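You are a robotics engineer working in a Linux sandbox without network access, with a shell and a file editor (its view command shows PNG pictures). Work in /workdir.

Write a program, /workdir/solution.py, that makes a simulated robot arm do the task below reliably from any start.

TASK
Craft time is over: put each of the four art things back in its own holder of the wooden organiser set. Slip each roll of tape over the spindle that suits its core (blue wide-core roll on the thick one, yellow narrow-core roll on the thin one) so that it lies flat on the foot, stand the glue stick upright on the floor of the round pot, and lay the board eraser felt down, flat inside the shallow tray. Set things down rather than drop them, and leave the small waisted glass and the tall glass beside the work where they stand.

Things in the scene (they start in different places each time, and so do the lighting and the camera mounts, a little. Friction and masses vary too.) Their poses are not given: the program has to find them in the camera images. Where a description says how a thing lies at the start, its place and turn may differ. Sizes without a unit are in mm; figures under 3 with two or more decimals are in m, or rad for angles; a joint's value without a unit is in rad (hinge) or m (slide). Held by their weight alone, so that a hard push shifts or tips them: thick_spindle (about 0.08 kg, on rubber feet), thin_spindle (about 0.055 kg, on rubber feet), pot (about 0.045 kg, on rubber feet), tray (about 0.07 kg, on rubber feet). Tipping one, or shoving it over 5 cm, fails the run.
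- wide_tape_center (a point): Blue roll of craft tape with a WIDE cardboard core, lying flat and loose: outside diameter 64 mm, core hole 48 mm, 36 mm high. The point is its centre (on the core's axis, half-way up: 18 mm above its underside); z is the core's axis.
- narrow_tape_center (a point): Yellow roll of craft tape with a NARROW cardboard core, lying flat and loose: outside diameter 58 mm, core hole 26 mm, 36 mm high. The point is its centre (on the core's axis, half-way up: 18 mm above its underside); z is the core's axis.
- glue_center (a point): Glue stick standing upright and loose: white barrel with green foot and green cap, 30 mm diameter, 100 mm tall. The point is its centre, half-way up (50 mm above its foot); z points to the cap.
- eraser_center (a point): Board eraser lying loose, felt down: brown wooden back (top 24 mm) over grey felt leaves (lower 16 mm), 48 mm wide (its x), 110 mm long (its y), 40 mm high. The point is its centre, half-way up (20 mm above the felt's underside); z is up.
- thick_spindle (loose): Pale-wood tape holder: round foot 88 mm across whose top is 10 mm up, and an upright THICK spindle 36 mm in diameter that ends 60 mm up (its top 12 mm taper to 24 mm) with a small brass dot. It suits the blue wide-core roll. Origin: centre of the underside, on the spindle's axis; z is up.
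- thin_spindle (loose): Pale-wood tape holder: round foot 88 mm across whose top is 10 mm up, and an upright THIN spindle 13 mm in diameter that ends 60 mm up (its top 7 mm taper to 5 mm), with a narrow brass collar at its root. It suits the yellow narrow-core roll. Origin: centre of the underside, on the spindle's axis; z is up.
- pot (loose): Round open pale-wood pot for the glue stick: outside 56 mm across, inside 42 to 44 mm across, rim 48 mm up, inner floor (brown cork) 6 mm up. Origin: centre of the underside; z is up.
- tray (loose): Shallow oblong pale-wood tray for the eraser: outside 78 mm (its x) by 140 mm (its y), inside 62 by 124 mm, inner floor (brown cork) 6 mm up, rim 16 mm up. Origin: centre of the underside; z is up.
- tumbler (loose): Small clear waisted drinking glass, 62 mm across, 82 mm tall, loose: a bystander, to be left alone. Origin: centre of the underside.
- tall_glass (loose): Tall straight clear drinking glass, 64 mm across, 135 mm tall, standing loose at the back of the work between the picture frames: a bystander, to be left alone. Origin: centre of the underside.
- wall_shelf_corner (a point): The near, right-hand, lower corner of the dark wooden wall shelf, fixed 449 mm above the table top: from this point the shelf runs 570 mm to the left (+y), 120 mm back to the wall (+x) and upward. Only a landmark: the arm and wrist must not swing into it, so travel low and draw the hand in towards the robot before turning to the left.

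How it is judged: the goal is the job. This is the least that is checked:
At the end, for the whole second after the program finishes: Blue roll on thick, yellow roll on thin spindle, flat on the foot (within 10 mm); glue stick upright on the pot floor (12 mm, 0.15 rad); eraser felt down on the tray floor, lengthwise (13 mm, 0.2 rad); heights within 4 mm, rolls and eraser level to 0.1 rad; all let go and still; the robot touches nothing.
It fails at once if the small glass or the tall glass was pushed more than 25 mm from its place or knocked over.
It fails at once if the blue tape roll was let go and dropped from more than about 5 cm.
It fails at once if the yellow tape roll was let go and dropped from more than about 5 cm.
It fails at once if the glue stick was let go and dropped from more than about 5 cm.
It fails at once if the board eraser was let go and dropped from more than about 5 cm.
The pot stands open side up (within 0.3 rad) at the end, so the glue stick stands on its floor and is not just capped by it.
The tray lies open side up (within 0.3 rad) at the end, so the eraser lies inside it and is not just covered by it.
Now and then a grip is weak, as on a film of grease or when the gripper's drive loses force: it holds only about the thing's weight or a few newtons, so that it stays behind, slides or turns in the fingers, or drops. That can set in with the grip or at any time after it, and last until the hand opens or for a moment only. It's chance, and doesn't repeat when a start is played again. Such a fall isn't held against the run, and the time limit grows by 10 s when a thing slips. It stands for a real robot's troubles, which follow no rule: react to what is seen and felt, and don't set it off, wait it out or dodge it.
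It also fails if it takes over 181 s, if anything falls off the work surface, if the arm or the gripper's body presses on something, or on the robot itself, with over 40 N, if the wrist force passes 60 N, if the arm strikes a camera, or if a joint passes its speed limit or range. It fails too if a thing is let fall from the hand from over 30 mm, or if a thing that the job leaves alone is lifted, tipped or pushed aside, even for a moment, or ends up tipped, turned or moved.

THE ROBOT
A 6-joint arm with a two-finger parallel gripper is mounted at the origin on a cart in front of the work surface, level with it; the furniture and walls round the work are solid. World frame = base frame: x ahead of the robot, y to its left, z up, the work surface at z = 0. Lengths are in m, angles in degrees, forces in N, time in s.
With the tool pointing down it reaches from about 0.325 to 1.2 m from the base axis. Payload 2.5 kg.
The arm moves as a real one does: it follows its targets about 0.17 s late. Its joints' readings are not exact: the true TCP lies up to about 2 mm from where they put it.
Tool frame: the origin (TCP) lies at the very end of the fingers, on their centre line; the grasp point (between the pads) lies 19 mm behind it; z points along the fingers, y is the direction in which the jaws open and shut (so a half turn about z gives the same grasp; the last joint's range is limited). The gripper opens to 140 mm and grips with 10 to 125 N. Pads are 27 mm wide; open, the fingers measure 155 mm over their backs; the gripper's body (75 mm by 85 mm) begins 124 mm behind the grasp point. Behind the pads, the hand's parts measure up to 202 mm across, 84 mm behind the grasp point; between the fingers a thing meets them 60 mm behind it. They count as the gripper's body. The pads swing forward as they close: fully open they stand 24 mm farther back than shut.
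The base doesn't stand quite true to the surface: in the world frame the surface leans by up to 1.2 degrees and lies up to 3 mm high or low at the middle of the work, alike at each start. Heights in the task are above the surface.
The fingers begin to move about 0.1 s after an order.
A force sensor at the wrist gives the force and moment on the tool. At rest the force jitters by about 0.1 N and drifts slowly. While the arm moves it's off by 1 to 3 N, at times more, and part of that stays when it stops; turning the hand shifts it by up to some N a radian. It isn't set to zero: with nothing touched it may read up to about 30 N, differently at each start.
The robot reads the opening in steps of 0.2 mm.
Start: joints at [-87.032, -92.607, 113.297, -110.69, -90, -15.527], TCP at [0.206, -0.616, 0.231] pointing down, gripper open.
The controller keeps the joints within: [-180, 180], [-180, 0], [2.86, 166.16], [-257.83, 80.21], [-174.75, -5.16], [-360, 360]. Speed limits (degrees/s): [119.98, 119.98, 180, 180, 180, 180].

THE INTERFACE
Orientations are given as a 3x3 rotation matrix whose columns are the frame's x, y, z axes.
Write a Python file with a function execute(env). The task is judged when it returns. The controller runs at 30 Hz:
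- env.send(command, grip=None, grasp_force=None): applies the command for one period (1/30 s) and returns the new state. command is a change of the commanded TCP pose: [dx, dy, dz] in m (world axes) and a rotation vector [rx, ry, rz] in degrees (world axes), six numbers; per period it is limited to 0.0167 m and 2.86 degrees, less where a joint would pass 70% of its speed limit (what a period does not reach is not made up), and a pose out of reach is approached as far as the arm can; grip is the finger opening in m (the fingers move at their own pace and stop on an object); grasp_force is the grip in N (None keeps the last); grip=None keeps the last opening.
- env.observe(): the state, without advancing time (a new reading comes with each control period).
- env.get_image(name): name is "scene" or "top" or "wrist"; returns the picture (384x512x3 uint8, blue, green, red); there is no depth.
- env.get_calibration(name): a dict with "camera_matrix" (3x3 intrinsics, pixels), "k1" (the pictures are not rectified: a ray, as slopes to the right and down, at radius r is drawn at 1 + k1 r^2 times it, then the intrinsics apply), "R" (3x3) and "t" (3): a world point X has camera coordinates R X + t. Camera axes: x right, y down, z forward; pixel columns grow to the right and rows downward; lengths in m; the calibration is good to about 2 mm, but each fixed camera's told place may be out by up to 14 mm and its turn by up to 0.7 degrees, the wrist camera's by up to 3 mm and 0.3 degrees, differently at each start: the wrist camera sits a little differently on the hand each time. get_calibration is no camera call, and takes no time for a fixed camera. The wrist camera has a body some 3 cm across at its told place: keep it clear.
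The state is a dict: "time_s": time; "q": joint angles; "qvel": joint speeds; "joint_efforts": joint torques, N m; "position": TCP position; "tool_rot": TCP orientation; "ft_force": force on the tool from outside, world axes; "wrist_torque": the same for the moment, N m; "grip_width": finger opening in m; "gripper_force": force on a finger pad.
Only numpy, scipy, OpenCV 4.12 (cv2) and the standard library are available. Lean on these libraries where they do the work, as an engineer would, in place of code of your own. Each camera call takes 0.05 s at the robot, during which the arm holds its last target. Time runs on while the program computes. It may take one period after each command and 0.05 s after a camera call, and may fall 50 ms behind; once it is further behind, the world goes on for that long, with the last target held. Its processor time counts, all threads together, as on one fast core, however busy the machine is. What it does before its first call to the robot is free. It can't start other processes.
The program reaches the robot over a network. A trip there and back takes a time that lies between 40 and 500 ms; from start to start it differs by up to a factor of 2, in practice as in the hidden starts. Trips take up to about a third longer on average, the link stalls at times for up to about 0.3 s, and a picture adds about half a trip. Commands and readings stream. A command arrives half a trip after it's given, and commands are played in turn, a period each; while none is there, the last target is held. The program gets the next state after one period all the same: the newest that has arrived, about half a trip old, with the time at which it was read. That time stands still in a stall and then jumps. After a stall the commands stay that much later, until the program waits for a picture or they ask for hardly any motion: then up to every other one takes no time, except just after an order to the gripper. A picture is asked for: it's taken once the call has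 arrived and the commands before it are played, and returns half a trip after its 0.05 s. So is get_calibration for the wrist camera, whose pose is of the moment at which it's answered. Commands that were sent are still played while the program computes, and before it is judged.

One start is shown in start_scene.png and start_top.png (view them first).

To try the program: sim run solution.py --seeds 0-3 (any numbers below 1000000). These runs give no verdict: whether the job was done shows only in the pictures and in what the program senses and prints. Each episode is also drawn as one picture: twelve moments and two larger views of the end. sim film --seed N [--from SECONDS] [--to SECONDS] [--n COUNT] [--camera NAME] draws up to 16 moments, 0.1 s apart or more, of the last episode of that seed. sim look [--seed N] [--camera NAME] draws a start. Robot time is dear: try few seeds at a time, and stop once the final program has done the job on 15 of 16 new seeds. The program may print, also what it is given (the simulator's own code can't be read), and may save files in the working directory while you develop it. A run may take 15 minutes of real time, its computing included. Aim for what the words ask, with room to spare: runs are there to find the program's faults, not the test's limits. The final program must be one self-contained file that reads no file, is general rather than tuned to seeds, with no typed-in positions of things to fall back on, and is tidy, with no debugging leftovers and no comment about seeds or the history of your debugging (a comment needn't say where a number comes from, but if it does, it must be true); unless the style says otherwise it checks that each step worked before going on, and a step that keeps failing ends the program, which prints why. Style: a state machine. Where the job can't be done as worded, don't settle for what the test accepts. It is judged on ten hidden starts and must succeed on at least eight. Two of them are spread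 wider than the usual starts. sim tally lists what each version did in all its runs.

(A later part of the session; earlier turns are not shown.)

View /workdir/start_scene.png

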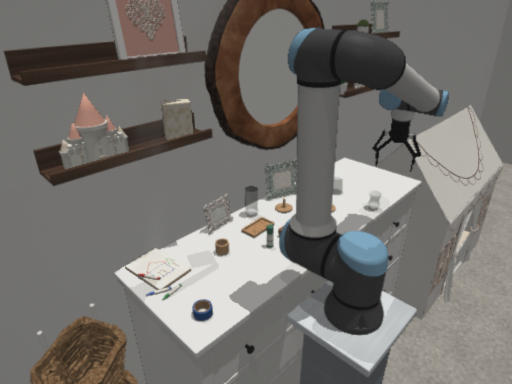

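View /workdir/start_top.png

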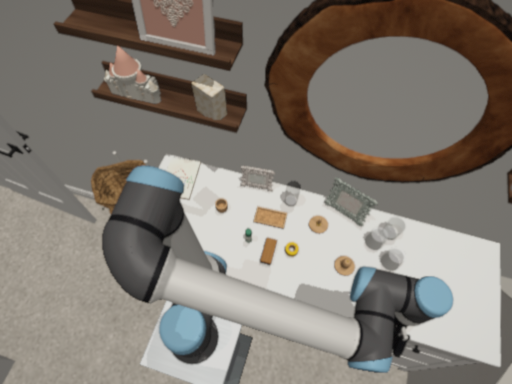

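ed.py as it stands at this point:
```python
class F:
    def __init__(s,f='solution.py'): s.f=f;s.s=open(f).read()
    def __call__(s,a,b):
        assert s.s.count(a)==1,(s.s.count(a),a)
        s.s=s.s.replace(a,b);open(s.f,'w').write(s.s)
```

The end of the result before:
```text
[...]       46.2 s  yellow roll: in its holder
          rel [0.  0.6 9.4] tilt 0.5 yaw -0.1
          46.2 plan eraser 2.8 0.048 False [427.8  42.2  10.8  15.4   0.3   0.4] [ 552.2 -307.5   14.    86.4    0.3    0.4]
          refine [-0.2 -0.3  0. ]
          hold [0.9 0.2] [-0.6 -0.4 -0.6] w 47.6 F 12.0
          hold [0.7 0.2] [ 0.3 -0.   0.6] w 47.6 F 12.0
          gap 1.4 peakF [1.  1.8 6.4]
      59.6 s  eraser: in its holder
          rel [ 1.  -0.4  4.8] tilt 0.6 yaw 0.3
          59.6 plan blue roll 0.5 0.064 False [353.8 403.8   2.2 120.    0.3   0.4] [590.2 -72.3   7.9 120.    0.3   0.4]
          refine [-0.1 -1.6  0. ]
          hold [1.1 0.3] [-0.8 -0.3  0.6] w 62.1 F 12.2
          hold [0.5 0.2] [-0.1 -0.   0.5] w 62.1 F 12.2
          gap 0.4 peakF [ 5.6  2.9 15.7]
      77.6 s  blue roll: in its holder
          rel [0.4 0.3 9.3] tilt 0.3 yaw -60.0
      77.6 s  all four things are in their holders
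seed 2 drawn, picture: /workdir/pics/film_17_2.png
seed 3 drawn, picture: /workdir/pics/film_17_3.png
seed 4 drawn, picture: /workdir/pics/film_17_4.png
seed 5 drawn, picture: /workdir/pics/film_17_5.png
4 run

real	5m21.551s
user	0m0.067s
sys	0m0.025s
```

```bash
cd /workdir; cat > ends.py <<'E'
import sys,cv2,numpy as np,glob,re
o=[]
for s in sys.argv[1:]:
    f=max(glob.glob(f'pics/film_*_{s}.png'),key=lambda f:int(f.split('_')[1]));im=cv2.imread(f)[-450:]
    t=cv2.resize(im[150:375,760:1120],None,fx=2,fy=2,interpolation=cv2.INTER_CUBIC);cv2.putText(t,s,(5,30),0,1,(0,0,255),2)
    o.append(np.hstack([im[:,200:400],t]))
o+=[o[0]*0]*(len(o)%2)
cv2.imwrite('d/e.png',np.vstack([np.hstack(o[i:i+2]) for i in range(0,len(o),2)]))
E
python3 ends.py 2 3 4 5; sed -n '/^# ---.* state machine/,$p' solution.py
```

View /workdir/d/e.png

```text
# ----------------------------------------------------------------------------- state machine

SURVEY = [np.array([x, y, .27, yaw * DEG, 0, lean * DEG]) for x, y, yaw, lean in (
    (.48, -.45, -90, 0), (.48, -.19, -90, 0), (.48, .07, -90, 0), (.46, .36, -90, 0),
    (.34, .27, 0, 0), (.54, -.02, 0, -12), (.54, -.32, 0, -12), (.37, -.22, 0, 0))]
SECOND_SURVEY = [np.array([x, y, .27, 0, 0, 0]) for x, y in (
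    (.40, -.45), (.53, -.45), (.53, -.15), (.38, 0.), (.50, .2), (.33, .36))]
MAX_ATTEMPTS = 5


class TidyUp:
    """Each state is a method that returns the next state, or None when the job is done."""

    def __init__(self, env):
        self.robot = Robot(env)
        self.scene = Scene(make_jobs())
        self.job = None
        self.plan = None
        self.held = None        # the thing's pose in the tool frame
        self.width = None       # the opening at which the fingers met it
        self.blocked = 0

    def run(self):
        state = self.survey
        while state:
            state = state()

    def say(self, text):
        print(f"{self.robot.state['time_s']:6.1f} s  {self.job.thing.name + ': ' if self.job else ''}{text}")

    def travel(self, stance, opening):
        robot = self.robot
        route = plan_route(self.scene, robot.stance, stance, max(opening, robot.opening))
        robot.opening = opening
        robot.move(route)

    def pictures(self, stances):
        views = []
        for stance in stances:
            self.robot.move([stance])
            views.append(self.robot.look())
        return views

    def aim(self, pose, back=0.):
        """The stance at which the held thing is at the pose, drawn back along the fingers."""
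        return stance_of(pose @ np.linalg.inv(self.held) @ shift(-Z * back), self.robot.stance[3])

    def lost(self):
        return self.robot.state["grip_width"] < self.width - .006

    def weak(self):
        return self.robot.state["gripper_force"] < .6 * GRIP_FORCE

    def check_hold(self, spread):
        """See how the thing sits in the fingers.  Returns (slide, turn), or None if it is unclear."""
        view, thing = self.robot.look(), self.job.thing
        expected = view.tool @ self.held
        model = appearance(thing, expected)
        error, pose, _ = refit(model, expected, [view], spread, view.tool[:3, :3], .04)
        if error > 1.3:
            return (0., 0.) if model is WHOLE_STICK else None
        self.held = np.linalg.inv(view.tool) @ pose
        return (np.linalg.norm(apply(pose, thing.middle) - apply(expected, thing.middle)),
                angle(pose[:3, 2], expected[:3, 2]))

    # States

    def survey(self):
        self.robot.opening = 0.
        views = []
        for stances in (SURVEY, SECOND_SURVEY):
            views += self.pictures(stances)
            missing = self.scene.identify(views)
            if not missing:
                self.scene.calibrate(views)
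                missing = self.scene.find_glasses(views)
            if not missing:
                self.say("everything found")
                return self.choose
        raise Failure("cannot find: " + ", ".join(missing))

    def choose(self):
        scene, stance = self.scene, self.robot.stance
        jobs = [job for job in scene.jobs if not scene.seated(job)]
        if not jobs:
            return self.finish
        jobs.sort(key=lambda job: np.linalg.norm(job.thing.centre - stance[:3]))
        options = []
        for job in jobs:
            plan = plan_move(scene, job, job.thing.pose, seat(job), stance[3])
            if plan:
                options.append((job, plan))
                if plan.cost < 5:
                    break
        self.job, self.plan = min(options, key=lambda o: o[1].cost) if options else \
            (jobs[0], plan_staging(scene, jobs[0], stance[3]))
        if not self.plan:
            raise Failure(f"no room for the hand to move the {self.job.thing.name}")
        self.job.attempts += 1
        if self.job.attempts > MAX_ATTEMPTS:
            raise Failure(f"the {self.job.thing.name} is not in its holder after {MAX_ATTEMPTS} attempts")
        self.job.thing.pose, self.held, self.blocked = self.plan.start, np.linalg.inv(self.plan.grasp), 0
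        return self.approach

    def approach(self):
        thing = self.job.thing
        self.travel(self.aim(thing.pose, STANDOFF), self.plan.width + SLACK)
        upright_round = thing.round and abs(thing.pose[2, 2]) > .99
        if not self.scene.track(thing, [self.robot.look()], (.01, .01, 0, 0, 0, 0 if upright_round else .1)) \
                and appearance(thing, thing.pose) is thing:
            self.say("not where it was")
            return self.search
        return self.grasp

    def grasp(self):
        robot, thing = self.robot, self.job.thing
        robot.grip(self.plan.width + SLACK)
        target = self.aim(thing.pose)
        if robot.feel(target, .10, 7.) and np.linalg.norm(robot.stance[:3] - target[:3]) > .005:
            self.say("the fingers met something on the way down")
            return self.let_go
        self.held = np.linalg.inv(tool_poses(robot.stance)[0]) @ thing.pose
        robot.grip(0.)
        self.width = robot.state["grip_width"]
        if abs(self.width - self.plan.width) > .006:
            self.say(f"the fingers closed to {self.width * 1000:.0f} mm")
            return self.let_go
        self.held[1, 3] -= apply(self.held, thing.middle)[1]     # the jaws have centred it
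        return self.lift

    def lift(self):
        robot = self.robot
        ground = robot.stance
        robot.move([raised(ground, .015)], .06)
        slip = None if self.lost() else self.check_hold((.002, .0005, .0015, .005, .02, .01))
        if slip and slip[0] < .004 and slip[1] < 6 * DEG and not self.weak():
            return self.carry
        self.say("the grip does not hold")
        if self.lost():
            return self.let_go
        robot.feel(ground, .03, 4.)
        self.open_and_withdraw()
        return self.choose

    def carry(self):
        robot, job = self.robot, self.job
        rise = HOVER + (0 if self.plan.staging else job.holder.size[2] - job.floor)
        route = plan_route(self.scene, robot.stance, raised(self.aim(self.plan.goal), rise),
                           self.width, job.thing, self.held)
        already_weak = self.weak()
        if not robot.move(route, CARRY_SPEED, lambda: self.lost() or self.weak() and not already_weak):
            return self.dropped if self.lost() else self.rescue
        return self.lower if self.plan.staging else self.align

    def rescue(self):
        """The grip has weakened on the way: set the thing down on the spot if there is room."""
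        robot, scene, thing = self.robot, self.scene, self.job.thing
        self.say("the grip is weakening")
        tool = tool_poses(robot.stance)[0]
        goal = scene.rested(thing, tool @ self.held)
        spheres = np.vstack([hand_spheres(self.width + SLACK), load_spheres(thing, self.held)])
        gap, _ = clearances(scene, scene.obstacles(thing), (goal @ np.linalg.inv(self.held))[None], spheres)
        if gap[0] < .012 or not on_table(goal[:3, 3], .06):
            robot.move([robot.stance])
            return self.carry
        self.plan.goal, self.plan.staging = goal, True
        robot.move([raised(self.aim(goal), .018)], .15, self.lost, 4)
        return self.dropped if self.lost() else self.lower

    def align(self):
        slip = self.check_hold((.001, .0003, .004, .005, .03, .005))
        if self.lost():
            return self.dropped
        if slip and slip[0] < .015 and slip[1] < 15 * DEG:
            rise = self.robot.stance[2] - self.aim(self.plan.goal)[2]
            self.robot.move([raised(self.aim(self.plan.goal), rise)], .05, ramp=4)
            return self.lower
        self.say("has shifted in the fingers")
        return self.divert

    def divert(self):
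        """Head for a free spot, to take a fresh hold there."""
        thing = self.job.thing
        pose = self.robot.tool @ self.held
        spot = free_spots(self.scene, thing, pose[:3, 3])[0]
        self.plan.goal = self.scene.rested(thing, shift((*(spot - apply(pose, thing.middle)[:2]), 0)) @ pose)
        self.plan.staging = True
        return self.carry

    def lower(self):
        robot = self.robot
        above, target = robot.stance, self.aim(self.plan.goal)
        touched = robot.feel(raised(target, .003), .03 if self.plan.staging else .05, 5.) \
            or robot.feel(raised(target, -.005), .003, 1.5)
        if self.lost():
            return self.dropped
        gap = robot.stance[2] - target[2]
        if self.plan.staging or not touched or gap < .006:
            return self.release
        self.say(f"stopped {gap * 1000:.0f} mm above its seat")
        robot.move([above], .08)
        self.blocked += 1
        return self.align if self.blocked < 2 else self.divert

    def release(self):
        self.job.thing.pose = self.robot.tool @ self.held
        self.open_and_withdraw()
        return self.search if self.plan.staging else self.verify

    def verify(self):
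        job = self.job
        job.thing.pose = shift(Z * (self.plan.goal - job.thing.pose)[2, 3]) @ job.thing.pose
        job.thing.pose = turn_upright(job.thing, job.thing.pose, self.plan.goal[:3, 2])
        seen = self.scene.track(job.thing, [self.robot.look()], (.005, .005, .002, .02, .02, .05))
        if seen and self.scene.seated(job):
            self.say("in its holder")
            return self.choose
        self.say("does not look seated")
        return self.search

    def dropped(self):
        self.say("fell from the fingers")
        self.job.thing.pose = self.scene.rested(self.job.thing, self.robot.tool @ self.held)
        self.robot.move([self.robot.stance])
        return self.let_go

    def let_go(self):
        self.open_and_withdraw()
        return self.search

    def open_and_withdraw(self):
        robot = self.robot
        robot.grip(self.plan.width + SLACK * .8)
        robot.move([stance_of(tool_poses(robot.stance)[0] @ shift(-Z * STANDOFF), robot.stance[3])], .15)

    def search(self):
        """Find the thing afresh, near where it was last or else anywhere, and see what else moved."""
        scene, job = self.scene, self.job
        x, y = job.thing.centre[:2]
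        side = np.sign(self.robot.stance[1] - y) or 1
        nearby = [np.array([np.clip(x - .07, .39, .52) + dx, y + side * dy, .22, 0, 0, 0])
                  for dx, dy in ((0, .10), (-.03, 0), (0, -.10))]
        for stances in (nearby, SECOND_SURVEY, SURVEY):
            self.travel(stances[0], 0.)
            views = self.pictures(stances)
            if scene.search(job, views):
                break
        else:
            raise Failure(f"the {job.thing.name} is nowhere to be seen")
        for other in scene.jobs:
            if not scene.seated(other):
                scene.track(other.holder, views)
        self.say("in its holder" if scene.seated(job) else "found")
        return self.choose

    def finish(self):
        self.job = None
        self.say("all four things are in their holders")
        return None


def turn_upright(body, pose, up):
    return nudge(body, pose, np.r_[0, 0, 0, swing(pose[:3, 2], up)], np.eye(3))


def execute(env):
    try:
        TidyUp(env).run()
    except Failure as failure:
        print("Stopped:", failure)
```

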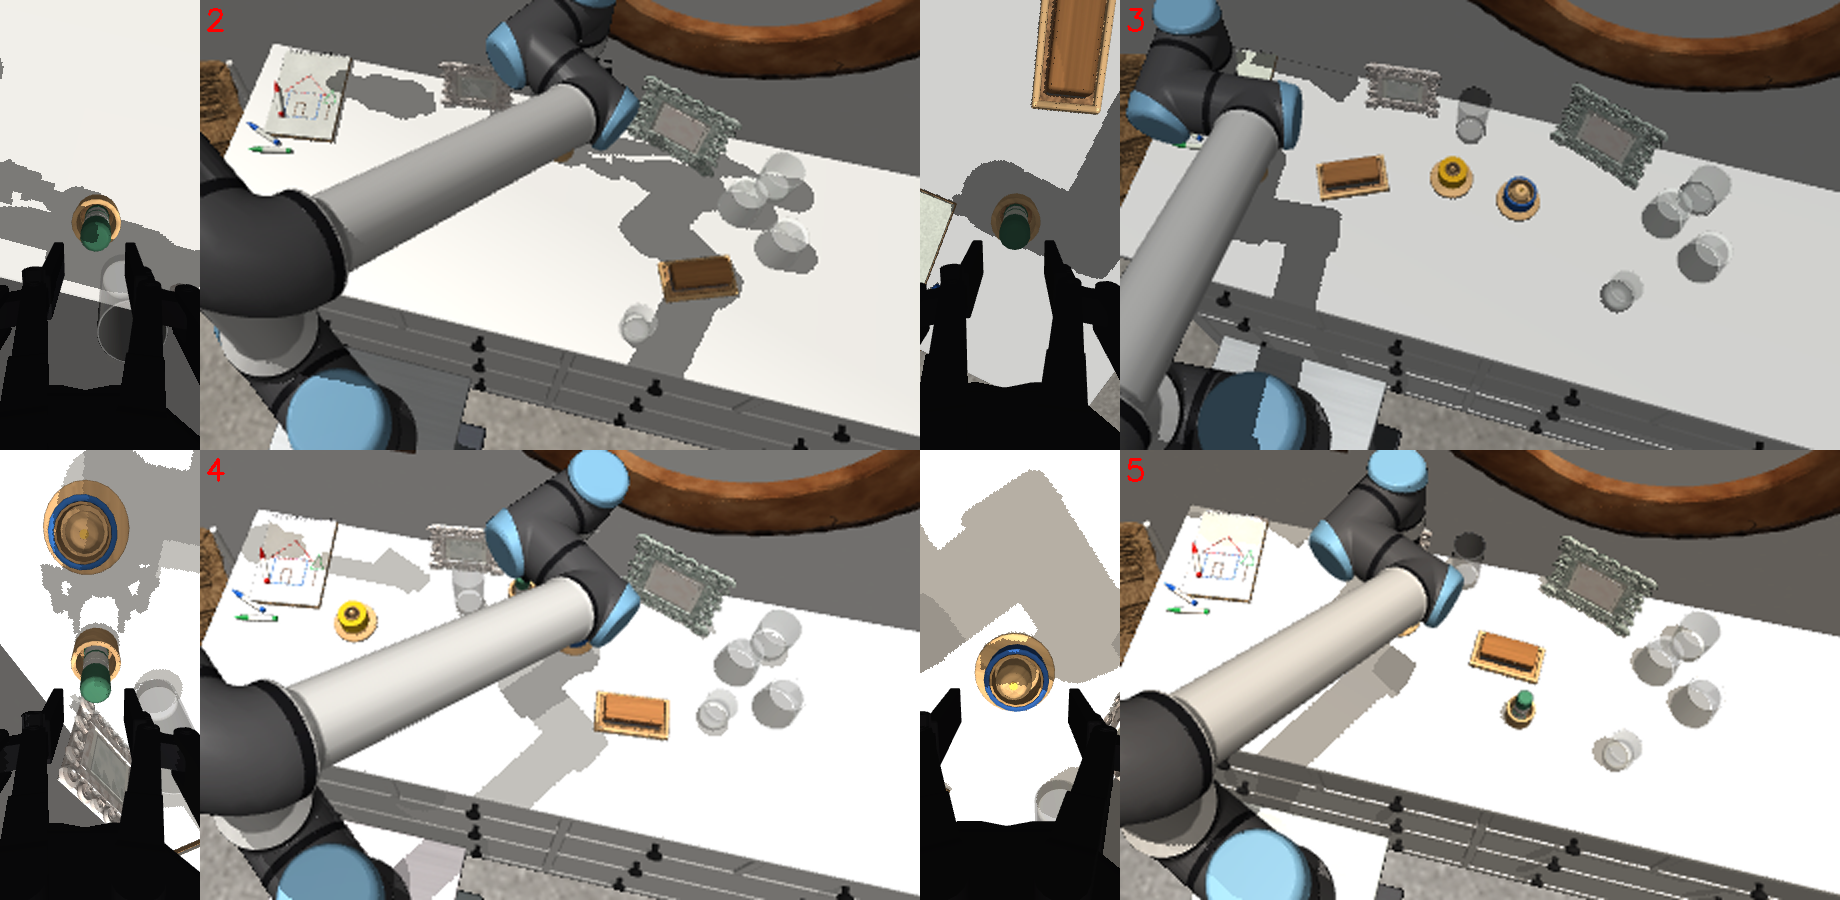

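```bash
cd /workdir; python3 - <<'E'
from ed import F
R=F()
R('''    def feel(self, stance, speed, limit):
        """Move until the force changes by the limit.  Returns whether something was touched."""
        rest_force = self.hold(2)
        if self.move([stance], speed, lambda: np.linalg.norm(self.force - rest_force) > limit, 6):''','''    def feel(self, stance, speed, limit, stop=lambda: False):
        """Move until the force changes by the limit, or until stop().  Returns whether either happened."""
        rest_force = self.hold(2)
        if self.move([stance], speed, lambda: np.linalg.norm(self.force - rest_force) > limit or stop(), 6):''')
R("""        touched = robot.feel(raised(target, .003), .03 if self.plan.staging else .05, 5.) \\
            or robot.feel(raised(target, -.005), .003, 1.5)""","""        touched = robot.feel(raised(target, .003), .035, 5., self.lost) \\
            or robot.feel(raised(target, -.005), .003, 1.5, self.lost)""")
R("robot.feel(ground, .03, 4.)","robot.feel(ground, .03, 4., self.lost)")
E
cat > hookA.py <<'E'

_TODO = None
def _hook(T, state):
    global _TODO
    if _TODO is None:
        _TODO = [3, 0] if T.scene.jobs[2].holder.pose[1, 3] < -.3 else [2, 1]
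    if state == T.choose and _TODO and all(abs(j.thing.pose[2, 2]) > .9 for j in T.scene.jobs):
        job = T.scene.jobs[_TODO.pop(0)]; th = job.thing
        for spot in free_spots(T.scene, th, th.centre):
            for h in (65, -110, 90, -90):
                p = T.scene.rested(th, T.scene.standing(spot, h * DEG) @ turn(Y * np.pi / 2) @ shift(-th.middle))
                plan = plan_move(T.scene, job, th.pose, p, T.robot.stance[3])
                if plan:
                    print('TEST: lay down', th.name, p[:3, 3] * 1e3, h)
                    plan.staging = True; T.job, T.plan = job, plan
                    th.pose, T.held = plan.start, np.linalg.inv(plan.grasp)
                    return T.approach
        print('TEST: cannot lay down', th.name)
    return state
E
time ./go 3,4 hookA.py
```

```text
seed 3: ran (155.9 s, 4.55 s of it while the program computed)
  peaks (forces smoothed over 0.04 s; joint_speed as a share of its limit): {'wrist_N': 19.48, 'joint_speed': 0.6}
  printed:
      17.5 s  everything found
    TEST: lay down eraser [ 371.5 -398.1   16.6] 65
          key 3557 plane [-5.3 -1.8  8. ] [array([ 692., -186.]), array([ 420., -540.])]
          17.5 plan eraser 12.7 0.11 True [ 350.7 -342.9    3.8   12.7   10.4  -43.8] [ 376.1 -388.3    0.4   65.1  -40.4   19.1]
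          refine [ 1.7 -0.7  0. ]
          hold [0.8 0.3] [ 0.1  0.1 -0.8] w 109.7 F 13.8
          gap 1.9 peakF [ 3.   4.2 14.2]
      36.5 s  eraser: found
          rel [-307.1 -318.5   24.5] tilt 90.4 yaw -41.0
          36.5 plan blue roll 0.3 0.064 False [ 443.8 -230.4   -1.7   -0.     0.5    0.1] [ 564.6 -314.7    7.4    1.5    0.5    0.1]
          refine [-1.   0.2  0. ]
          hold [1.  0.2] [-0.9 -0.2  0.3] w 62.7 F 12.8
          hold [0. 0.] [-0. -0.  0.] w 62.7 F 12.8
          gap 0.2 peakF [ 6.9  6.6 18.6]
      52.6 s  blue roll: in its holder
          rel [ 1.  -0.1  9.8] tilt 0.4 yaw 0.1
          52.6 plan yellow roll 0.3 0.058 False [431.9 -69.6   0.4  -0.    0.5   0.1] [ 576.1 -172.8    9.3   -0.7    0.5    0.1]
          refine [-0.6 -0.3  0. ]
          hold [1.1 0.3] [-1.  -0.2  0.6] w 56.6 F 13.4
          hold [0.5 0.3] [-0.1 -0.1  0.5] w 56.6 F 13.4
          gap -0.5 peakF [ 6.5  4.4 16.1]
      68.8 s  yellow roll: in its holder
          rel [0.9 0.2 9.3] tilt 0.2 yaw -0.0
          68.8 plan glue stick 0.3 0.03 False [393.8 342.5  55.5  -0.    0.5   0.1] [480.  219.7  60.4  -0.    0.5   0.1]
          refine [-0.7 -0.2  0. ]
          hold [0.1 0. ] [-0.1 -0.  -0. ] w 29.1 F 16.3
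          hold [0.1 0. ] [ 0.  -0.  -0.1] w 29.1 F 16.3
          gap 0.7 peakF [ 3.5  1.7 13.5]
      84.5 s  glue stick: in its holder
          rel [-0.  -0.4  6. ] tilt 0.0 yaw -0.0
          84.5 plan eraser 13.5 0.11 True [ 379.6 -385.5    0.9   65.7  -41.    18.5] [ 396.3 -379.9    3.4   -0.2    0.4  -44.9]
          refine [-3.5 -2.8  0. ]
          hold [3.4 0.1] [-0.2 -0.5 -3.3] w 109.9 F 13.7
          gap 4.0 peakF [ 3.5  4.6 13.2]
     103.3 s  eraser: found
    TEST: lay down yellow roll [ 432.4 -186.3   23.2] 65
          rel [ 1.   0.2 45.3] tilt 179.8 yaw -60.0
          103.3 plan yellow roll 13.2 0.058 True [ 579.1 -169.2   17.3   59.1   39.2  -22.8] [ 438.3 -173.6   19.2   65.1  -40.4   19.1]
          refine [2.7 0.9 0. ]
          hold [0.6 0.3] [ 0.1 -0.1 -0.6] w 58.2 F 13.7
          gap 0.1 peakF [ 3.6  4.  19.5]
     123.2 s  yellow roll: found
          rel [-122.9   23.    29. ] tilt 89.6 yaw 66.4
          123.2 plan eraser 1.4 0.048 False [ 380.2 -380.1    8.7  -89.5    0.    -0. ] [521.4  22.2  17.2 -65.5   0.5   0.1]
          refine [-0.2  0.3  0. ]
          hold [0.5 0.3] [-0.4 -0.1 -0.2] w 47.6 F 12.4
          hold [1.  0.3] [ 0.7  0.1 -0.6] w 47.6 F 12.4
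          gap 0.6 peakF [ 5.   1.4 14.7]
     139.9 s  eraser: in its holder
          rel [ 0.4 -0.3  4.4] tilt 0.2 yaw -0.5
          139.9 plan yellow roll 12.2 0.058 False [ 442.5 -173.9   14.5 -114.2  -41.1   18.4] [ 580.7 -165.8   13.1 -120.7   39.2  -22.9]
          refine [-2.2 -1.1  0. ]
          hold [1.7 0.5] [-0.4 -0.1  1.6] w 58.4 F 13.6
          hold [1.4 0.3] [-0.3 -0.1  1.4] w 58.4 F 13.6
          gap 2.9 peakF [ 6.3  2.4 14.5]
     154.5 s  yellow roll: in its holder
          rel [ 0.4 -1.3 47.9] tilt 179.9 yaw 60.1
     154.5 s  all four things are in their holders
seed 4: ran (138.36 s, 3.23 s of it while the program computed)
  peaks (forces smoothed over 0.04 s; joint_speed as a share of its limit): {'wrist_N': 16.54, 'joint_speed': 0.59}
  printed:
      17.4 s  everything found
    TEST: lay down glue stick [358.9 204.7  11.2] 65
          key 8817 plane [-6.1 -4.2  5.5] [array([628., -56.]), array([ 488., -566.])]
          17.4 plan glue stick 13.9 0.03 True [349.  256.5  69.4 -90.1  45.3   0.2] [ 389.7  270.8    9.3 -114.9  -40.5   19.2]
          refine [1.7 4.5 0. ]
          hold [0.8 0.2] [-0.7 -0.3 -0.2] w 29.1 F 15.6
          gap -0.8 peakF [ 2.3  1.  12. ]
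      39.5 s  glue stick: found
          rel [-291.5  365.9   15.3] tilt 90.2 yaw -65.4
          39.5 plan yellow roll 0.2 0.058 False [482.5   8.6  -0.1   0.    0.3   0.2] [535.1 162.9  10.5  -1.6   0.3   0.2]
          refine [-0.3 -0.5  0. ]
          hold [0.9 0.3] [-0.7 -0.4  0.4] w 57.9 F 12.5
          hold [0.7 0.4] [-0.3 -0.1  0.7] w 57.9 F 12.5
          gap -0.4 peakF [ 7.5  0.7 17.8]
      55.4 s  yellow roll: in its holder
          rel [0.5 0.4 9.2] tilt 0.1 yaw -0.1
          55.4 plan eraser 2.0 0.048 False [ 540.1 -138.1    9.   -58.     0.3    0.2] [ 457.1 -415.5   13.8  -85.5    0.3    0.2]
          refine [-0.9 -0.3  0. ]
          hold [0.9 0.4] [ 0.4 -0.4 -0.7] w 47.6 F 12.7
          hold [0.1 0.7] [ 0.  -0.1 -0. ] w 47.6 F 12.8
          gap 1.4 peakF [ 1.8  3.5 11.1]
      69.5 s  eraser: in its holder
          rel [0.8 0.9 6.4] tilt 0.1 yaw 0.8
          69.5 plan blue roll 0.2 0.064 False [ 411.4 -222.9   -1.9  -90.     0.3    0.2] [ 601.1 -278.6    7.   -90.     0.3    0.2]
          refine [-0.5 -0.1  0. ]
          hold [2.1 0.8] [ 0.2 -0.4  2. ] w 62.1 F 16.1
          hold [0.9 0.5] [-0.3 -0.1  0.8] w 62.1 F 16.2
          gap 0.6 peakF [ 5.   2.5 11.5]
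      84.6 s  blue roll: in its holder
          rel [0.4 0.2 9.3] tilt 0.5 yaw 89.8
          84.6 plan glue stick 12.8 0.03 False [ 398.6  272.7    9.3 -114.6  -40.9   18.8] [ 661.  -157.9   71.8 -120.2   39.3  -22.3]
          refine [-2.3 -4.3  0. ]
          hold [1.  0.9] [-0.3 -0.3  0.9] w 28.9 F 16.2
          hold [1.3 0.2] [-0.2 -0.  -1.3] w 28.9 F 16.2
          gap 2.3 peakF [ 4.1  0.9 11.6]
     102.9 s  glue stick: in its holder
    TEST: lay down blue roll [ 492.4 -216.3   25.3] 65
          rel [ 0.3 -0.1 45.3] tilt 179.5 yaw 59.9
          102.9 plan blue roll 14.2 0.064 True [ 603.8 -282.5   15.2  -60.1  -38.2  -22.4] [ 501.9 -195.8   20.7 -115.2   41.1  -18.8]
          refine [ 0.8 -2.5  0. ]
          hold [0.5 0.1] [-0.  -0.4 -0.2] w 63.0 F 15.1
          gap 3.0 peakF [2.2 2.8 6. ]
     121.7 s  blue roll: found
          rel [-84.7  89.4  32. ] tilt 89.8 yaw 59.5
          121.7 plan blue roll 13.2 0.064 False [ 512.2 -196.2   15.8   59.5   38.8  -22.8] [ 605.8 -286.6   10.9  120.   -38.7  -22.2]
          refine [0.7 0.9 0. ]
          hold [1.5 0.9] [-0.5 -0.5  1.3] w 64.6 F 13.6
          hold [0.3 0.1] [ 0.2 -0.1 -0.2] w 64.6 F 13.6
          gap 2.1 peakF [ 3.9  4.7 10.4]
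     136.9 s  blue roll: in its holder
          rel [ 0.9 -0.6 45.5] tilt 179.7 yaw -60.2
     136.9 s  all four things are in their holders
seed 3 drawn, picture: /workdir/pics/film_19_3.png
seed 4 drawn, picture: /workdir/pics/film_19_4.png
2 run

real	10m14.437s
user	0m0.097s
sys	0m0.022s
```

```bash
cd /workdir; python3 - <<'E'
from ed import F
R=F()
R("""        if not self.scene.track(thing, [self.robot.look()], (.01, .01, 0, 0, 0, 0 if upright_round else .1)) \\
                and appearance(thing, thing.pose) is thing:
            self.say("not where it was")
            return self.search
        return self.grasp""","""        seen = self.scene.track(thing, [self.robot.look()], (.01, .01, 0, 0, 0, 0 if upright_round else .1))
        # From a slant a lying glue stick's foot may not show; then the search just made must do.
        if seen or (appearance(thing, thing.pose) is WHOLE_STICK and self.just_found is thing):
            return self.grasp
        self.say("not where it was")
        return self.search""")
R("""        self.blocked = 0

""","""        self.blocked = 0
        self.just_found = None

""")
R("""        robot, thing = self.robot, self.job.thing
        robot.grip(self.plan.width + SLACK)""","""        robot, thing = self.robot, self.job.thing
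        self.just_found = None
        robot.grip(self.plan.width + SLACK)""")
R("""        self.say("in its holder" if scene.seated(job) else "found")""","""        self.just_found = job.thing
        self.say("in its holder" if scene.seated(job) else "found")""")
R("""        jobs.sort(key=lambda job: np.linalg.norm(job.thing.centre - stance[:3]))
        options = []
        for job in jobs:
            plan = plan_move(scene, job, job.thing.pose, seat(job), stance[3])
            if plan:
                options.append((job, plan))
                if plan.cost < 5:
                    break
        self.job, self.plan = min(options, key=lambda o: o[1].cost) if options else \\
            (jobs[0], plan_staging(scene, jobs[0], stance[3]))
        if not self.plan:
            raise Failure(f"no room for the hand to move the {self.job.thing.name}")
""","""        jobs.sort(key=lambda job: (job is not self.job, np.linalg.norm(job.thing.centre - stance[:3])))
        options = []
        for job in jobs:
            plan = plan_move(scene, job, job.thing.pose, seat(job), stance[3])
            if plan:
                options.append((job, plan))
                if plan.cost < (16 if job is self.job else 5):
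                    break
        for job in jobs:
            plan = None if options else plan_staging(scene, job, stance[3])
            if plan:
                options.append((job, plan))
        if not options:
            raise Failure("no room for the hand to move the " + " or the ".join(j.thing.name for j in jobs))
        self.job, self.plan = min(options, key=lambda o: o[1].cost - 16 * (o[0] is self.job))
""")
E
cat > hookB.py <<'E'

_DONE = set(); _ARM = [None, 0]
_s2 = Robot.step
def _s3(self, st):
    T, n = _ARM
    if T is not None and _L['state'] == 'carry':
        _ARM[1] += 1
        low = (apply(tool_poses(st)[0] @ T.held, T.job.thing.solid)[:, 2]).min() - T.scene.height(st[:3])
        if n == 28 and low > .029: _ARM[0] = None; print('TEST: too high', round(low, 3))
        elif n == 28: self.opening = T.width + .02; _DONE.add(T.job.thing.name); print('TEST: drop', T.job.thing.name, round(low, 3), st[:2] * 1e3)
        elif n == 40: self.opening = 0.; _ARM[0] = None
    _s2(self, st)
Robot.step = _s3
_routes = routes
def routes(start, end, rises):
    for w, level in _routes(start, end, rises):
        if _ARM[0] is None or level < start[2] + .02: yield w, level
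def _hook(T, state):
    if state == T.carry and T.job.thing.name not in _DONE and (len(_DONE - {'glue stick'}) < 1 or T.job.thing.colour == 'green'):
        _ARM[:] = T, 0
        try: plan_route(T.scene, T.robot.stance, raised(T.aim(T.plan.goal), HOVER + T.job.holder.size[2] - T.job.floor), T.width, T.job.thing, T.held)
        except Failure: _ARM[0] = None
    return state
E
time ./go 6,7,8 hookB.py
```

```text
seed 6: ran (103.81 s, 1.67 s of it while the program computed)
  peaks (forces smoothed over 0.04 s; joint_speed as a share of its limit): {'wrist_N': 20.46, 'joint_speed': 0.45}
  printed:
      18.5 s  everything found
          key 3989 plane [-4.   0.1  6.8] [array([ 686., -178.]), array([ 408., -538.])]
          18.5 plan yellow roll 0.2 0.058 False [ 531.3 -248.5    0.3    0.     0.4   -0. ] [464.9 151.   13.    0.    0.4  -0. ]
          refine [-1.2  0.2  0. ]
          hold [1.4 0.4] [-1.1 -0.3  0.8] w 58.4 F 12.6
    TEST: drop yellow roll 0.023 [ 437.3 -151.6]
          rescue [ 445.6 -160.2   25.5] 0.0 0.062517
      26.5 s  yellow roll: the grip is weakening
          gap -5.0 peakF [0.6 0.4 0.6]
      39.2 s  yellow roll: found
          rel [ -25.  -283.6    0.2] tilt 0.4 yaw 4.5
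          39.2 plan yellow roll 0.3 0.058 False [ 436.7 -131.8    1.3   -5.2    0.    -0. ] [465.3 151.3  13.   -0.7   0.4  -0. ]
          refine [-0.8 -0.2  0. ]
          hold [1.5 0.5] [-1.1 -0.4  0.9] w 58.4 F 12.7
          hold [0.3 0.2] [ 0.2 -0.1  0.2] w 58.4 F 12.7
          gap -0.8 peakF [ 6.7  1.1 19.5]
      55.9 s  yellow roll: in its holder
          rel [0.4 0.1 8.9] tilt 0.2 yaw -0.2
          55.9 plan glue stick 0.3 0.03 False [321.5 332.5  56.    0.    0.4  -0. ] [482.  -32.5  59.5   3.1   0.4   0. ]
          refine [-0.1 -0.2  0. ]
          hold [0.4 0. ] [-0.3 -0.2 -0.1] w 29.1 F 16.0
    TEST: drop glue stick 0.026 [375.5 209.7]
          rescue [371.2 220.2  81. ] 0.0 0.035037
      63.1 s  glue stick: the grip is weakening
          dropped [396.8 158.2  84.3] 0.0 0.016259
      64.2 s  glue stick: fell from the fingers
      72.0 s  glue stick: found
          rel [-182.6  255.5   14.9] tilt 89.6 yaw 81.6
          72.0 plan blue roll 0.7 0.064 False [566.9 -97.    0.5 -60.    0.4  -0. ] [ 623.2 -334.7    8.9  -61.2    0.4   -0. ]
          refine [-0.7 -0.5  0. ]
          hold [1.3 0.5] [-0.5 -0.3  1.2] w 63.9 F 12.5
          hold [0.6 0.3] [-0.2 -0.   0.5] w 63.9 F 12.5
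          gap -0.9 peakF [ 3.8  2.7 11.9]
      88.7 s  blue roll: in its holder
          rel [ 0.5 -0.4  8.8] tilt 0.4 yaw 60.0
          88.7 plan eraser 1.0 0.048 False [ 395.2 -389.3    9.5  -95.2    0.4   -0. ] [ 532.2 -453.7   15.1  -68.1    0.4   -0. ]
          refine [-0.7  0.2  0. ]
          hold [1.2 0.6] [ 0.3 -0.3 -1.1] w 47.6 F 12.1
          hold [0.4 0.3] [ 0.  -0.1  0.3] w 47.6 F 12.1
          gap 1.4 peakF [1.3 1.  4.8]
     102.2 s  eraser: in its holder
          rel [-0.7 -0.3  6.9] tilt 0.7 yaw 0.5
    Stopped: no room for the hand to move the glue stick
seed 7: ran (124.54 s, 1.87 s of it while the program computed)
  peaks (forces smoothed over 0.04 s; joint_speed as a share of its limit): {'wrist_N': 14.93, 'joint_speed': 0.51}
  printed:
      17.9 s  everything found
          key 2108 plane [-5.1 -6.9  3.3] [array([ 706., -192.]), array([ 412., -512.])]
          17.9 plan glue stick 0.2 0.03 False [ 396.  -191.1   52.4   -0.     0.2    0.4] [ 523.2 -287.8   57.2   -0.     0.2    0.4]
          refine [-0.1  0.4  0. ]
          hold [0.5 0.1] [-0.3 -0.4 -0.2] w 29.5 F 18.7
    TEST: drop glue stick 0.025 [ 378.3 -323.5]
          rescue [ 380.1 -312.1   77.4] 0.0 0.034808
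      24.9 s  glue stick: the grip is weakening
          gap -5.0 peakF [0.5 0.5 0.4]
      36.8 s  glue stick: found
          rel [-154.2  -38.3   15. ] tilt 90.0 yaw 68.4
          36.8 plan yellow roll 0.2 0.058 False [ 449.3 -108.1    0.6   -0.     0.2    0.4] [ 562.4 -139.1    9.7   -0.7    0.2    0.4]
          refine [-0.5  0.3  0. ]
          hold [1.5 0.6] [-1.  -0.7  1. ] w 58.4 F 12.8
    TEST: drop yellow roll 0.024 [532.4  -3.3]
          rescue [524.7 -13.3  25.6] 0.0 0.062517
      44.1 s  yellow roll: the grip is weakening
          dropped [550.4 -39.7  50.5] 0.0 0.0
      44.9 s  yellow roll: fell from the fingers
      52.5 s  yellow roll: found
          rel [-47.9 100.4   0.2] tilt 0.4 yaw -9.4
          52.5 plan yellow roll 0.7 0.058 False [522.7 -35.4   0.5  49.5   0.   -0. ] [ 562.  -139.5    9.7   55.1    0.2    0.4]
          refine [-1.1 -0.3  0. ]
          hold [1.4 0.4] [-0.9 -0.7  0.8] w 58.2 F 12.6
          hold [0.2 0.1] [ 0.  -0.1  0.1] w 58.2 F 12.6
          gap -0.1 peakF [ 5.9  4.2 15.6]
      68.6 s  yellow roll: in its holder
          rel [ 0.7  0.5 10.5] tilt 0.1 yaw -60.0
          68.6 plan blue roll 0.8 0.064 False [427.9 114.8   0.6 120.    0.2   0.4] [ 635.5 -299.4    7.8  119.5    0.2    0.4]
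          refine [-1.  -1.1  0. ]
          hold [1.  0.3] [-0.5 -0.7  0.5] w 63.0 F 13.1
          hold [0.5 0.2] [-0.1 -0.2  0.5] w 63.0 F 13.1
          gap -0.5 peakF [ 3.7  2.5 11.1]
      85.9 s  blue roll: in its holder
          rel [0.5 0.7 9.5] tilt 0.5 yaw -60.0
          85.9 plan eraser 6.1 0.048 False [345.1 257.6  13.1 179.4   0.  -14.6] [ 585.8   61.2   16.8 -107.4   14.5   -4.1]
          refine [ 0.3 -1.1  0. ]
          hold [1.3 0.3] [ 0.2 -0.7 -1. ] w 47.6 F 12.1
          hold [0.3 0.6] [-0.1 -0.1 -0.3] w 47.6 F 12.1
          gap 2.9 peakF [3.  2.3 7.1]
     101.6 s  eraser: in its holder
          rel [-0.4 -2.1  4.8] tilt 0.5 yaw -0.2
          101.6 plan glue stick 22.4 0.03 False [ 347.7 -402.7    8.  -108.6   42.7  -14.3] [ 523.3 -289.7   73.   -85.   -44.7   -3.4]
          refine [2.4 3.5 0. ]
          hold [0.5 0.9] [-0.  -0.4  0.3] w 28.9 F 16.1
          hold [1.1 0.7] [ 0.5 -0.1  1. ] w 28.9 F 16.1
          gap -2.8 peakF [2.1 1.1 9.5]
     123.1 s  glue stick: in its holder
          rel [-0.3  1.7  5.8] tilt 0.1 yaw 90.0
     123.1 s  all four things are in their holders
seed 8: ran (146.07 s, 1.57 s of it while the program computed)
  peaks (forces smoothed over 0.04 s; joint_speed as a share of its limit): {'wrist_N': 15.05, 'joint_speed': 0.52}
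  printed:
      19.0 s  everything found
          key 135 plane [-5.  -1.9  6.3] [array([ 722., -180.]), array([ 580., -466.])]
          19.0 plan yellow roll 0.2 0.058 False [ 421.5 -161.4    0.1   -0.     0.4    0.1] [ 430.8 -529.1    7.7   -0.     0.4    0.1]
          refine [-0.6  0.2  0. ]
          hold [1.3 0.4] [-1.  -0.5  0.7] w 56.3 F 13.2
    TEST: drop yellow roll 0.025 [ 472.2 -285. ]
          rescue [ 468.5 -275.8   25.2] 0.0 0.064349
      27.0 s  yellow roll: the grip is weakening
          dropped [ 490.2 -354.8   25.2] 0.07626646023709327 0.049922
      27.5 s  yellow roll: fell from the fingers
      35.5 s  yellow roll: found
          rel [ 22.9 186.    0.2] tilt 0.4 yaw -2.5
          35.5 plan yellow roll 0.2 0.058 False [ 445.7 -342.    -0.9    4.9    0.    -0. ] [ 430.6 -528.9    7.7    2.4    0.4    0.1]
          refine [-0.8  0.   0. ]
          hold [1.4 0.5] [-0.9 -0.6  0.9] w 56.8 F 13.6
          hold [0.2 0.1] [-0.  -0.1  0.1] w 56.8 F 13.6
          gap -0.0 peakF [ 2.4  5.2 14.4]
      51.7 s  yellow roll: in its holder
          rel [ 1.  -0.2 10.5] tilt 0.2 yaw -0.0
          51.7 plan blue roll 0.5 0.064 False [458.8  -9.6   0.1 -30.    0.4   0.1] [ 579.4 -348.8    7.7  -31.3    0.4    0.1]
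          refine [-0.3 -0.3  0. ]
          hold [1.2 0.4] [-0.6 -0.5  0.9] w 64.6 F 12.4
          hold [0.4 0.2] [-0.1 -0.1  0.3] w 64.6 F 12.4
          gap -0.6 peakF [ 4.7  4.6 15.8]
      70.6 s  blue roll: in its holder
          rel [ 0.8 -0.1  9.1] tilt 0.6 yaw 29.9
          70.6 plan eraser 4.8 0.048 False [ 362.1 -396.3    9.3  -41.1   10.2   11.4] [585.5  72.   17.8 -99.7  15.2  -2.4]
          refine [-1.1  0.9  0. ]
          hold [0.7 0.1] [-0.4 -0.5 -0.3] w 47.6 F 12.2
          hold [1.4 0.9] [ 0.7 -0.1 -1.3] w 47.6 F 12.2
          gap 2.2 peakF [1.4 2.6 7.2]
      86.7 s  eraser: in its holder
          rel [-0.3 -0.1  6.8] tilt 0.3 yaw -0.2
          86.7 plan glue stick 0.3 0.03 False [401.9 377.3  55.2 -90.    0.4   0.1] [ 539.4 -209.    57.2  -92.4    0.4    0.1]
          refine [ 0.1 -0.5  0. ]
          hold [0.6 0.2] [ 0.5 -0.4  0.1] w 29.3 F 15.9
    TEST: drop glue stick 0.026 [432.6 246.4]
          rescue [429.2 261.7  80.2] 1.8765548154260614 0.029999
      95.0 s  glue stick: the grip is weakening
          gap -5.0 peakF [0.5 0.4 0.5]
    Stopped: the glue stick is nowhere to be seen
seed 6 drawn, picture: /workdir/pics/film_22_6.png
seed 7 drawn, picture: /workdir/pics/film_22_7.png
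seed 8 drawn, picture: /workdir/pics/film_22_8.png
3 run

real	8m10.520s
user	0m0.068s
sys	0m0.038s
```

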